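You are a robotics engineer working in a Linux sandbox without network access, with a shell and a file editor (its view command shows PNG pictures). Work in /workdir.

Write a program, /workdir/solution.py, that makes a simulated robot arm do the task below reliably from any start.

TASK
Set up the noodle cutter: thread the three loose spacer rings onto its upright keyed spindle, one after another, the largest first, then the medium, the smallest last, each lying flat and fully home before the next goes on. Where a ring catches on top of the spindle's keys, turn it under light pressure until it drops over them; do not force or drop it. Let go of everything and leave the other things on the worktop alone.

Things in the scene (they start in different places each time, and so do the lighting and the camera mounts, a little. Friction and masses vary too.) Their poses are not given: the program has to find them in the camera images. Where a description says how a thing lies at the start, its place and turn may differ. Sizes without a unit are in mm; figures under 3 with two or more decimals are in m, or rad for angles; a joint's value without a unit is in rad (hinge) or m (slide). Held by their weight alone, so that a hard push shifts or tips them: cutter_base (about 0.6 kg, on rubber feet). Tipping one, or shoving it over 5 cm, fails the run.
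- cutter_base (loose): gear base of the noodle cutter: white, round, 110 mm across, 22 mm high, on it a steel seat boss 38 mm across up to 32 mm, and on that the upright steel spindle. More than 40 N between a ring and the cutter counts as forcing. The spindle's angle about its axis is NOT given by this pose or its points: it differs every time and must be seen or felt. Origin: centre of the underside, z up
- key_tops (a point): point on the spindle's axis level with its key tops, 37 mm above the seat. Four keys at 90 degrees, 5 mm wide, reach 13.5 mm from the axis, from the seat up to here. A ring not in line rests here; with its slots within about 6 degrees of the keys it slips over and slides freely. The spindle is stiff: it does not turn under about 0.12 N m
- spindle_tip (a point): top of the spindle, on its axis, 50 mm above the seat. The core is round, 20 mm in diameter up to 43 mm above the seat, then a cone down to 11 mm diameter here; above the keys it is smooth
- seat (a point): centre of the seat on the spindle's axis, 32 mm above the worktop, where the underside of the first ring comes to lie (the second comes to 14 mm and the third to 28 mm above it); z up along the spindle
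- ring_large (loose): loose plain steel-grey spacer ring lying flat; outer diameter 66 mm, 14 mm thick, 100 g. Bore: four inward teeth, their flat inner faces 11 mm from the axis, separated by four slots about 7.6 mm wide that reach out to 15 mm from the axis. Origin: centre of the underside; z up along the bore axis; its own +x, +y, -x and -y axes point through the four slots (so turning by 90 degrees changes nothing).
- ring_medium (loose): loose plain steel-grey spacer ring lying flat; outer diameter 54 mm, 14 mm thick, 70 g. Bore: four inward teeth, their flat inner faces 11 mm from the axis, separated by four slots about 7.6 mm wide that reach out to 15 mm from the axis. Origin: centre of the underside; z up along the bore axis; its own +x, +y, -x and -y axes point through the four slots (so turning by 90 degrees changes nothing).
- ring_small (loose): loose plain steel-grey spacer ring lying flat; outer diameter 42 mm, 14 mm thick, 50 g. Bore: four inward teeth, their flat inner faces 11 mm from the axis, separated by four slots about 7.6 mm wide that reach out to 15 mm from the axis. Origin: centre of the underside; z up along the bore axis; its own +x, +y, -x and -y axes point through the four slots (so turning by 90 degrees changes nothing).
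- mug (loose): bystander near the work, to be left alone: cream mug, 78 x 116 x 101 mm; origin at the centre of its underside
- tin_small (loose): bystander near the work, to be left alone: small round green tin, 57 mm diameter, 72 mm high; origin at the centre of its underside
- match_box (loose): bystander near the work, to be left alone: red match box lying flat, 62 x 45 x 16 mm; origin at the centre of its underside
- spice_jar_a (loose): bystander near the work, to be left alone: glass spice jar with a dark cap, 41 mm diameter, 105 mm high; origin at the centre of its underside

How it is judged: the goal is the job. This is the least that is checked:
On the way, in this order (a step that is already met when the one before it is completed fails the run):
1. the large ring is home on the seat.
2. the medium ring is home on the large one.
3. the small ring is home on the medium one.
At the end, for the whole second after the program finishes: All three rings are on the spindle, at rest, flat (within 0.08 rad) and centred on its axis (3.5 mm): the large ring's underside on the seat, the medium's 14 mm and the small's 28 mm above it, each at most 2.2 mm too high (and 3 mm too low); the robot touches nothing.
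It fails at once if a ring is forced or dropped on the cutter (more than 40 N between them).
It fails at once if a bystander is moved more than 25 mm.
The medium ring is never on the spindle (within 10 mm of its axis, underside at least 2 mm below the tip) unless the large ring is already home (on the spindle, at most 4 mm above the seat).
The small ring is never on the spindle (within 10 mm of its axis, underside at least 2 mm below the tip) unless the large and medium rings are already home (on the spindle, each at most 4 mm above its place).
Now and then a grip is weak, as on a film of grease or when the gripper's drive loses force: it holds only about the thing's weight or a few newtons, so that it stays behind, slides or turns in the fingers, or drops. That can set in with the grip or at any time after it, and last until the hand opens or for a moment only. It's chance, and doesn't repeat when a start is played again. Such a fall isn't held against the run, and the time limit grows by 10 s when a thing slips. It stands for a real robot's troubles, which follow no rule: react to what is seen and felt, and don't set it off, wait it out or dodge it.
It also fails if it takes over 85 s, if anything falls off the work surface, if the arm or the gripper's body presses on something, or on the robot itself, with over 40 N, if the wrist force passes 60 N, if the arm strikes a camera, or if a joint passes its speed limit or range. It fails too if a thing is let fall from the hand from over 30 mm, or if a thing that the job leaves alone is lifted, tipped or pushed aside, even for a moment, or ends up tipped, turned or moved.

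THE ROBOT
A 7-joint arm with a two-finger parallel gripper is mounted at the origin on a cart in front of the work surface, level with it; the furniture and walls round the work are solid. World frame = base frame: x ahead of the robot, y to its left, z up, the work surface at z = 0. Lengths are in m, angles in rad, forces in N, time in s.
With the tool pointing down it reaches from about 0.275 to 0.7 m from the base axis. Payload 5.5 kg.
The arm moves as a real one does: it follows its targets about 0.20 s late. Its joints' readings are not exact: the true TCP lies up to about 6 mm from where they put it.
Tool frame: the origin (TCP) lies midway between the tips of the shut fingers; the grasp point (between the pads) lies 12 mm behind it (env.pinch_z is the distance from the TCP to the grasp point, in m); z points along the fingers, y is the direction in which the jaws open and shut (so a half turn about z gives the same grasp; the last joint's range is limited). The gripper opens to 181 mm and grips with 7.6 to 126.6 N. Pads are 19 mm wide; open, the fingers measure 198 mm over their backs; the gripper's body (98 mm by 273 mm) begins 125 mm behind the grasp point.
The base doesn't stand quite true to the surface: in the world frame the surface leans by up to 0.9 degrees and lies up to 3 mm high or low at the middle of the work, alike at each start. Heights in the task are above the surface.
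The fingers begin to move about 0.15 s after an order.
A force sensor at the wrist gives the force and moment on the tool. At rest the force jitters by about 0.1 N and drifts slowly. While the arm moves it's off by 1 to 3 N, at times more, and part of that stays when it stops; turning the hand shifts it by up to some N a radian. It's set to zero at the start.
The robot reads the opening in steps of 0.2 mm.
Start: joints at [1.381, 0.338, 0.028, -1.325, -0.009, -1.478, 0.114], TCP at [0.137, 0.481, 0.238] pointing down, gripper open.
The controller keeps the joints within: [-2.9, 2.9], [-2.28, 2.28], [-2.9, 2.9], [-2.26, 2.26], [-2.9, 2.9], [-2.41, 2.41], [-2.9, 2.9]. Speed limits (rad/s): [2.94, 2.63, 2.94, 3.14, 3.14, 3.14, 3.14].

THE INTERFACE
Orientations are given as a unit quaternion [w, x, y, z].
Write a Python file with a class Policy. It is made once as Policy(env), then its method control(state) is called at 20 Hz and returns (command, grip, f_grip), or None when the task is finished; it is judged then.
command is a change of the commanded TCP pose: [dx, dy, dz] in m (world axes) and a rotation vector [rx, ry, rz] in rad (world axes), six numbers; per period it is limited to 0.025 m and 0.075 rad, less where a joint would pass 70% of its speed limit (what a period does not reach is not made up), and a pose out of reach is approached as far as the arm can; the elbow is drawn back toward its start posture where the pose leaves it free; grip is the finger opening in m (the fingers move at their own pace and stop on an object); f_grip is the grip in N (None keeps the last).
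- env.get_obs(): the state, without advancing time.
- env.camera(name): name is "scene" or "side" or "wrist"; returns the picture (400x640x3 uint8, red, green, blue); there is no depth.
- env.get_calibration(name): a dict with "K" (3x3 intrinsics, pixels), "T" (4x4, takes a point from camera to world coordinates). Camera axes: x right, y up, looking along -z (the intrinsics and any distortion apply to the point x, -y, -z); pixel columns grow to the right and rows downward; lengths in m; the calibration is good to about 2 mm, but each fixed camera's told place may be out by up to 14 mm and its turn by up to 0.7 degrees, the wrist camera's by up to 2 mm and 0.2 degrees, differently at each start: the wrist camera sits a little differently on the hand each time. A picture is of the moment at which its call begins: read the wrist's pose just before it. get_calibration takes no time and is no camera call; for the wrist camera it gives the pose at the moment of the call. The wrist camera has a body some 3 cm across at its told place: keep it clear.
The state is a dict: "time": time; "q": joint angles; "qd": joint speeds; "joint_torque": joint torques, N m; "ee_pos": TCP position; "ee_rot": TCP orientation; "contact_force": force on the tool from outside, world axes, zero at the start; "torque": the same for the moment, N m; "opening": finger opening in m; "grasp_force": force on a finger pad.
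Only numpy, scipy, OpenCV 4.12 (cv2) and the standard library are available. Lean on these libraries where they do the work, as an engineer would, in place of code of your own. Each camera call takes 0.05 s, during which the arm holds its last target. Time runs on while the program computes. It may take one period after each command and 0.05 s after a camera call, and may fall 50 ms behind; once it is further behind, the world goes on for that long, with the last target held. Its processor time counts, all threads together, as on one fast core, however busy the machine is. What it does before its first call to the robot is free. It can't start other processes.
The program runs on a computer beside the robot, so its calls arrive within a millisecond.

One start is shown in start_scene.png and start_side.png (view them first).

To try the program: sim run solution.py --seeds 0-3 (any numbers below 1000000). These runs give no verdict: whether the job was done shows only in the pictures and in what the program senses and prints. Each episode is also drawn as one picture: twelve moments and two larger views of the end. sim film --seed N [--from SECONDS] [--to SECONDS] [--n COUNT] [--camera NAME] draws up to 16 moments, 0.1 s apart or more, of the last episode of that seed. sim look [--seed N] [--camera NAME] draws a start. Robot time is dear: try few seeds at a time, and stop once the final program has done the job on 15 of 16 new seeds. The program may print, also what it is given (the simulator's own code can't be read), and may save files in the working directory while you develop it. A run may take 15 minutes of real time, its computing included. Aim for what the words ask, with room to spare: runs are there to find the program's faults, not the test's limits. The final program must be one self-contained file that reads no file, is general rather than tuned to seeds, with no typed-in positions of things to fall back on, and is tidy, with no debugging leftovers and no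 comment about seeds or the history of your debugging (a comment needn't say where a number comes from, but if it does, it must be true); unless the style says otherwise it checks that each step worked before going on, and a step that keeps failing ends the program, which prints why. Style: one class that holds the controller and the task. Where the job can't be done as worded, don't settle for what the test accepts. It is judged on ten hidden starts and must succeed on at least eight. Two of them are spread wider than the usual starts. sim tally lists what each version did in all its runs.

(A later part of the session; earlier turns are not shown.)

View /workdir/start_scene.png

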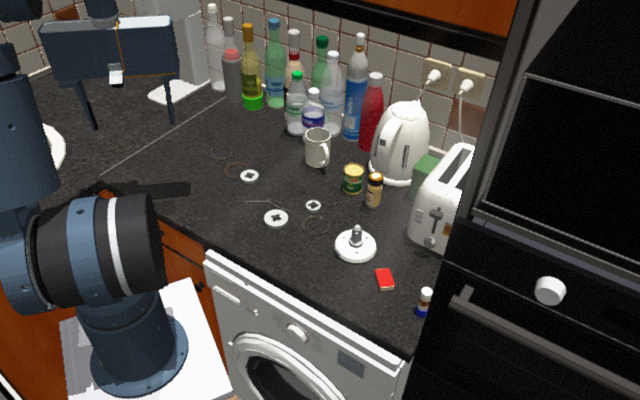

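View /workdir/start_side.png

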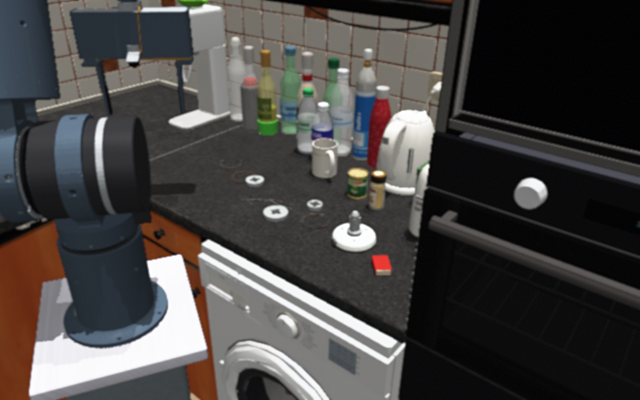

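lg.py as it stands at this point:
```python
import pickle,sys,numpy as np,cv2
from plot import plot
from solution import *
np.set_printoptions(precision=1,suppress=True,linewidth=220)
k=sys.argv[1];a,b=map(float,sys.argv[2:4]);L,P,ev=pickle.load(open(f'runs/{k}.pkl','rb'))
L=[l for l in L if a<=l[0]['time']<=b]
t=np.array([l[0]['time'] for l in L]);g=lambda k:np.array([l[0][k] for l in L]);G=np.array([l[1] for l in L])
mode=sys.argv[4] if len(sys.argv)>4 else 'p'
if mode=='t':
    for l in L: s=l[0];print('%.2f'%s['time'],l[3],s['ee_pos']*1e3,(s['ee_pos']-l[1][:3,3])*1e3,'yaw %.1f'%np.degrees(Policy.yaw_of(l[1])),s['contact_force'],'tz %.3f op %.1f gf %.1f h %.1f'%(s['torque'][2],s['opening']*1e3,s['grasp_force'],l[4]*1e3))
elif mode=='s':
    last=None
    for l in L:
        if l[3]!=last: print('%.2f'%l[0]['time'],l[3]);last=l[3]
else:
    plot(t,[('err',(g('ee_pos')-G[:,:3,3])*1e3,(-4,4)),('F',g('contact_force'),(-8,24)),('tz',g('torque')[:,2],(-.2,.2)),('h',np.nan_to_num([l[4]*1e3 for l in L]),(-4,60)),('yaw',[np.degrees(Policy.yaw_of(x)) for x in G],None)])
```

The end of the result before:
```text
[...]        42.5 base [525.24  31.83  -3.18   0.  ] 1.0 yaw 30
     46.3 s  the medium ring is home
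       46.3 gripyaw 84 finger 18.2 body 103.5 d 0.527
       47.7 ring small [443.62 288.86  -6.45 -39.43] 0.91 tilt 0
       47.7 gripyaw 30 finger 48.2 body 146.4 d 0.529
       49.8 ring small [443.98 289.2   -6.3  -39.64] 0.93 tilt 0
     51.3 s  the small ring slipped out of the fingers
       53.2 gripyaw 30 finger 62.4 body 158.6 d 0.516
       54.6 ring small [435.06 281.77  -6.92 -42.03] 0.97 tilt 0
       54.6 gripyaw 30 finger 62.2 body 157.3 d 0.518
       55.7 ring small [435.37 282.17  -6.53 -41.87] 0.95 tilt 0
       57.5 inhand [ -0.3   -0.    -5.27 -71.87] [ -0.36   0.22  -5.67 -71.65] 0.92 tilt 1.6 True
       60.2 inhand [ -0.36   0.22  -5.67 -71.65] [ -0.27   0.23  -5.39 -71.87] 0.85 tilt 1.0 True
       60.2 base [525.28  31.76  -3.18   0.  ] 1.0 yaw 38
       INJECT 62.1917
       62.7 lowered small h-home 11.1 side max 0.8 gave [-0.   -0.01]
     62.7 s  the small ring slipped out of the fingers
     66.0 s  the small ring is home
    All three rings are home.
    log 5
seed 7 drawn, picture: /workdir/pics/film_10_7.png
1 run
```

```bash
cd /workdir; python3 lg.py 5 50.6 51.5 t; echo; python3 lg.py 5 35.5 36.6 t; python3 - <<'E'
import pickle,cv2,numpy as np
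L,P,ev=pickle.load(open('runs/5.pkl','rb'))
print([(i,round(p[1]['time'],1)) for i,p in enumerate(P)])
I=[p[3][...,::-1] for p in P if 10.5<p[1]['time']<18.5][:6]
while len(I)<6:I.append(I[0]*0)
cv2.imwrite('m.png',np.vstack([np.hstack(I[:3]),np.hstack(I[3:])]))
E
```

View /workdir/m.png

```text
50.64 mount/pick/close_on [443.9 289.3  -1.1] [-0.1  0.1  0.7] yaw 30.0 [ 0.1 -0.8  0.3] tz -0.012 op 61.9 gf 0.0 h nan
50.69 mount/pick/close_on [444.1 289.4  -1.1] [0.1 0.2 0.7] yaw 30.0 [ 0.1 -0.3  0.1] tz 0.006 op 61.9 gf 0.0 h nan
50.74 mount/pick/close_on [444.2 289.5  -1.1] [0.2 0.3 0.7] yaw 30.0 [-0.1 -0.9  0.1] tz 0.001 op 61.9 gf 0.0 h nan
50.79 mount/pick/close_on [444.2 289.5  -1.1] [0.2 0.3 0.7] yaw 30.0 [-0.3 -0.8 -0. ] tz -0.012 op 61.9 gf 0.0 h nan
50.84 mount/pick/close_on [444.2 289.6  -1.1] [0.2 0.4 0.7] yaw 30.0 [-0.2 -1.  -0.1] tz -0.001 op 57.2 gf 0.0 h nan
50.89 mount/pick/close_on [444.2 289.6  -1.1] [0.2 0.4 0.7] yaw 30.0 [-0.1 -0.9  0. ] tz -0.003 op 48.5 gf 0.0 h nan
50.94 mount/pick/close_on [444.2 289.6  -1.1] [0.2 0.4 0.7] yaw 30.0 [ 0.1 -1.1 -0.4] tz 0.010 op 41.0 gf 8.8 h nan
50.99 mount/pick/rise/move [444.2 289.6  -1.1] [ 0.2  0.4 -1.2] yaw 30.0 [-0.3 -0.9 -0.7] tz -0.003 op 41.0 gf 9.0 h -35.1
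51.04 mount/pick/rise/move [444.2 289.5  -1.1] [ 0.2  0.3 -6.6] yaw 30.0 [-0.3 -0.7 -0.8] tz -0.003 op 41.0 gf 9.0 h -35.1
51.09 mount/pick/rise/move [444.2 289.5  -1.1] [  0.3   0.3 -15.2] yaw 30.0 [ 0.  -0.8 -0.6] tz 0.008 op 41.0 gf 9.0 h -35.1
51.14 mount/pick/rise/move [444.2 289.5  -1.1] [  0.3   0.3 -26.6] yaw 30.0 [-0.1 -0.7  0.2] tz 0.014 op 41.0 gf 7.1 h -35.1
51.19 mount/pick/rise/move [443.3 288.8  -1. ] [ -0.6  -0.4 -40.1] yaw 30.0 [ 0.7 -0.9 -0.7] tz -0.003 op 41.0 gf 6.8 h -35.0
51.24 mount/pick/rise/move [439.9 286.1   0.5] [ -4.1  -3.1 -53.4] yaw 30.0 [-1.6 -1.  -3.5] tz 0.006 op 41.0 gf 6.8 h -33.5
51.29 mount/pick/rise/move [437.3 284.1   5.5] [ -6.7  -5.1 -63.7] yaw 30.0 [ 0.  -0.9 -3.7] tz -0.010 op 40.8 gf 6.7 h -28.5
51.34 mount/let_go_and_check/open_round [437.  284.1  14.1] [ -6.9  -5.1 -55. ] yaw 30.0 [ 0.5 -1.2 -4. ] tz 0.014 op 37.1 gf 0.0 h nan
51.39 mount/let_go_and_check/open_round [437.7 284.8  25.6] [ -6.3  -4.4 -43.5] yaw 30.0 [ 0.6 -0.6 -2.2] tz -0.022 op 35.0 gf 0.0 h nan
51.44 mount/let_go_and_check/open_round [438.9 286.1  38.2] [ -5.   -3.1 -30.9] yaw 30.0 [-0.4 -0.2  0.9] tz 0.003 op 34.3 gf 0.0 h nan
51.49 mount/let_go_and_check/open_round [440.7 287.6  49.2] [ -3.3  -1.6 -20. ] yaw 30.0 [-0.8 -1.3  3.5] tz -0.014 op 34.1 gf 0.0 h nan

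35.50 mount/pick/settle [389.1 190.3  -0.8] [-0.6 -0.2  1.3] yaw 18.0 [-0.3 -1.3 -0.5] tz -0.006 op 74.0 gf 0.0 h nan
35.55 mount/pick/settle [389.3 190.4  -1.3] [-0.4 -0.1  0.8] yaw 18.0 [-0.1 -0.9 -0.2] tz -0.003 op 74.0 gf 0.0 h nan
35.60 mount/pick/close_on [389.5 190.5  -1.4] [-0.2  0.1  0.7] yaw 18.0 [ 0.2 -0.9 -0.1] tz -0.015 op 74.0 gf 0.0 h nan
35.65 mount/pick/close_on [389.6 190.6  -1.4] [-0.1  0.1  0.7] yaw 18.0 [-0.  -0.8  0.3] tz -0.019 op 74.0 gf 0.0 h nan
35.70 mount/pick/close_on [389.6 190.6  -1.4] [-0.   0.2  0.7] yaw 18.0 [-0.1 -1.  -0.1] tz -0.015 op 74.0 gf 0.0 h nan
35.75 mount/pick/close_on [389.6 190.6  -1.4] [-0.1  0.1  0.7] yaw 18.0 [-0.2 -0.9 -0. ] tz -0.009 op 74.0 gf 0.0 h nan
35.80 mount/pick/close_on [389.4 190.5  -1.5] [-0.2  0.1  0.6] yaw 18.0 [-0.3 -0.9 -0.2] tz -0.008 op 69.3 gf 0.0 h nan
35.85 mount/pick/close_on [389.3 190.4  -1.6] [-0.4 -0.   0.5] yaw 18.0 [-0.5 -1.1  0.1] tz -0.007 op 60.5 gf 0.0 h nan
35.90 mount/pick/close_on [389.1 190.3  -1.7] [-0.6 -0.1  0.3] yaw 18.0 [ 0.6 -0.4  3.2] tz -0.008 op 53.9 gf 9.0 h nan
35.95 mount/pick/rise/move [389.  190.2  -1.8] [-0.7 -0.3 -1.6] yaw 18.0 [1.1 0.4 9. ] tz -0.006 op 53.9 gf 9.0 h -35.4
36.00 mount/pick/rise/move [388.9 190.1  -1.8] [-0.8 -0.4 -7. ] yaw 18.0 [ 1.3  0.7 10.7] tz -0.001 op 53.9 gf 9.0 h -35.4
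36.05 mount/pick/rise/move [388.8 190.   -1.8] [ -0.9  -0.4 -15.7] yaw 18.0 [1.1 0.5 9.1] tz 0.006 op 53.9 gf 9.0 h -35.4
36.10 mount/pick/rise/move [388.7 189.9  -1.8] [ -1.   -0.5 -27.1] yaw 18.0 [ 0.4 -0.8  0.3] tz 0.008 op 52.5 gf 8.7 h -35.4
36.15 mount/pick/rise/move [387.2 188.8  -1.6] [ -2.5  -1.6 -40.4] yaw 18.0 [ 0.3 -1.6 -1.5] tz -0.002 op 52.5 gf 9.0 h -35.2
36.20 mount/pick/rise/move [384.1 187.    0.7] [ -5.6  -3.4 -53. ] yaw 18.0 [-2.4 -2.7 -2.5] tz -0.021 op 52.5 gf 9.0 h -32.9
36.25 mount/pick/rise/move [382.8 186.6   6.4] [ -6.8  -3.9 -62.6] yaw 18.0 [-2.5 -2.  -1.6] tz 0.003 op 52.5 gf 9.0 h -27.2
36.30 mount/pick/rise/move [382.9 187.2  15.2] [ -6.8  -3.2 -68.7] yaw 18.0 [-0.5 -2.1 -0.6] tz -0.013 op 52.5 gf 9.0 h -18.4
36.35 mount/pick/rise/move [383.2 188.3  26.4] [ -6.5  -2.2 -71. ] yaw 18.0 [-0.6 -0.  -3.7] tz 0.001 op 52.5 gf 9.0 h -7.2
36.40 mount/pick/rise/move [383.6 189.5  39.3] [ -6.1  -1.  -69.5] yaw 18.0 [ 0.3  1.1 -1.5] tz 0.006 op 52.5 gf 9.0 h 5.7
36.45 mount/pick/rise/move [384.4 190.2  53.3] [ -5.3  -0.2 -64.2] yaw 18.0 [-0.4 -1.1 -0.4] tz -0.011 op 52.5 gf 9.0 h 19.7
36.50 mount/pick/rise/move [385.3 190.9  67.5] [ -4.4   0.4 -55.5] yaw 18.0 [-0.8 -1.1 -0.1] tz 0.001 op 52.5 gf 9.0 h 33.9
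36.55 mount/pick/rise/move [386.1 191.5  81. ] [ -3.6   1.1 -43.8] yaw 18.0 [ 0.7 -0.4  1.4] tz 0.011 op 52.5 gf 9.0 h 47.4
36.60 mount/line_up/travel/move [386.7 192.   93.1] [ -3.7   2.5 -31.7] yaw 17.7 [-1.1 -2.2  1. ] tz -0.001 op 52.5 gf 9.0 h 59.0
[(0, 1.8), (1, 3.5), (2, 4.5), (3, 6.2), (4, 7.4), (5, 9.3), (6, 11.7), (7, 12.8), (8, 16.8), (9, 18.2), (10, 19.4), (11, 21.3), (12, 23.3), (13, 33.5), (14, 34.8), (15, 36.6), (16, 38.9), (17, 41.4), (18, 42.5), (19, 47.7), (20, 49.8), (21, 53.2), (22, 54.6), (23, 55.7), (24, 57.5), (25, 60.2)]
```

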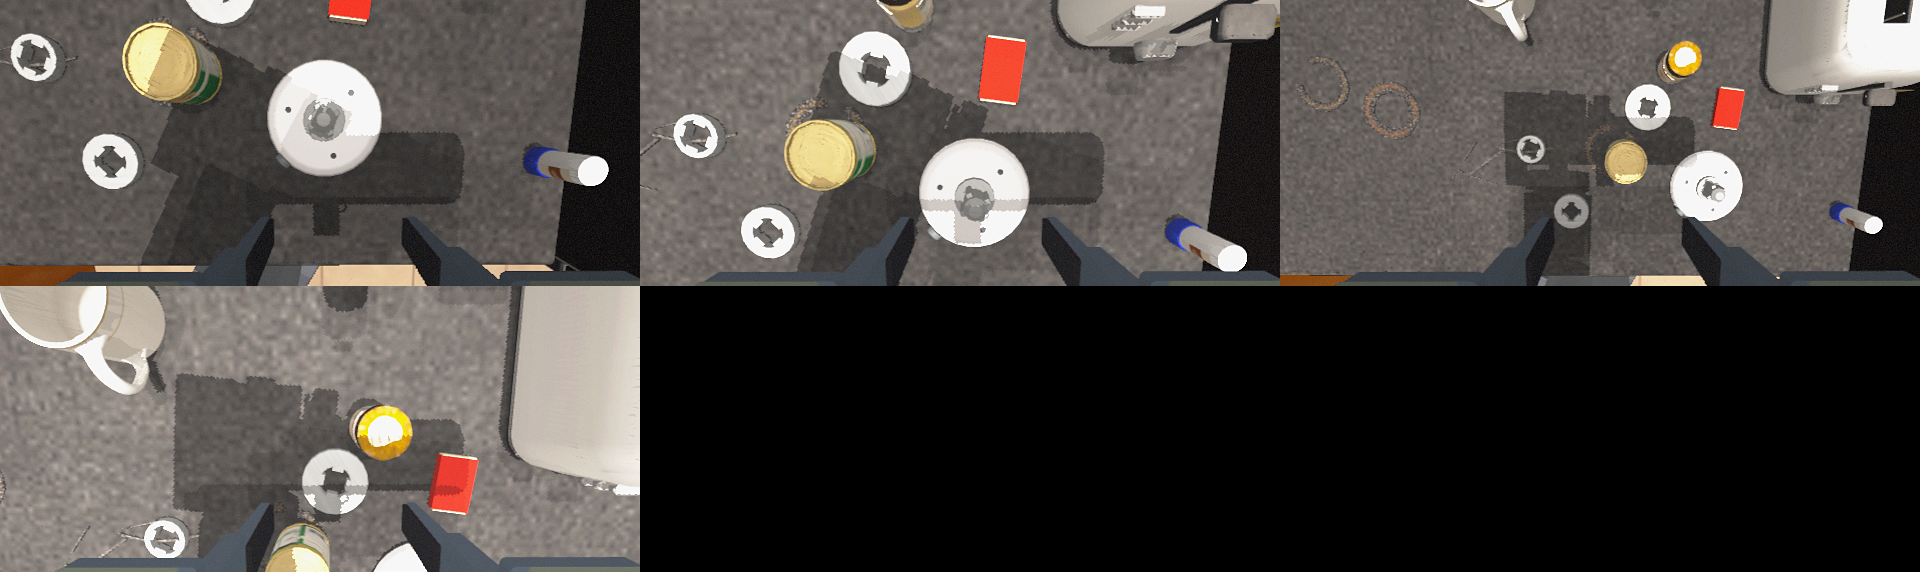

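```bash
cd /workdir; cat > o7.py <<'E'
import pickle,numpy as np,glob
R=[]
for f in sorted(glob.glob('runs/*.pkl')):
    L,P,ev=pickle.load(open(f,'rb'));T=np.array([l[0]['time'] for l in L])
    for t,e in ev:
        if e[0]=='inhand':
            s=L[min(np.searchsorted(T,t),len(L)-1)][0];o=s['opening']*1e3;D=min((66,54,42),key=lambda d:abs(d-o))
            if 'pick' in L[np.searchsorted(T,t)-1][3]: R.append((D,round(e[2][3]%90,1),round(o-D,1),round(e[2][3]-e[1][3],1)))
for r in sorted(R):print(*r)
E
python3 o7.py
```

```text
42 2.2 -0.9 -0.4
42 18.3 -1.0 0.2
42 40.7 -0.7 -0.9
42 41.9 -0.5 -0.4
42 64.7 -0.4 -0.2
54 0.3 -1.5 -9.6
54 2.9 0.2 -0.2
54 41.0 0.2 -0.3
54 72.7 -1.5 0.0
54 75.3 -1.0 -0.6
54 87.1 -1.1 0.6
66 2.6 -1.2 -0.0
66 11.9 -0.4 0.1
66 32.9 -1.1 0.2
66 44.9 0.2 0.3
66 64.2 0.3 -1.2
66 66.4 0.5 -0.0
66 69.3 0.7 -0.1
```

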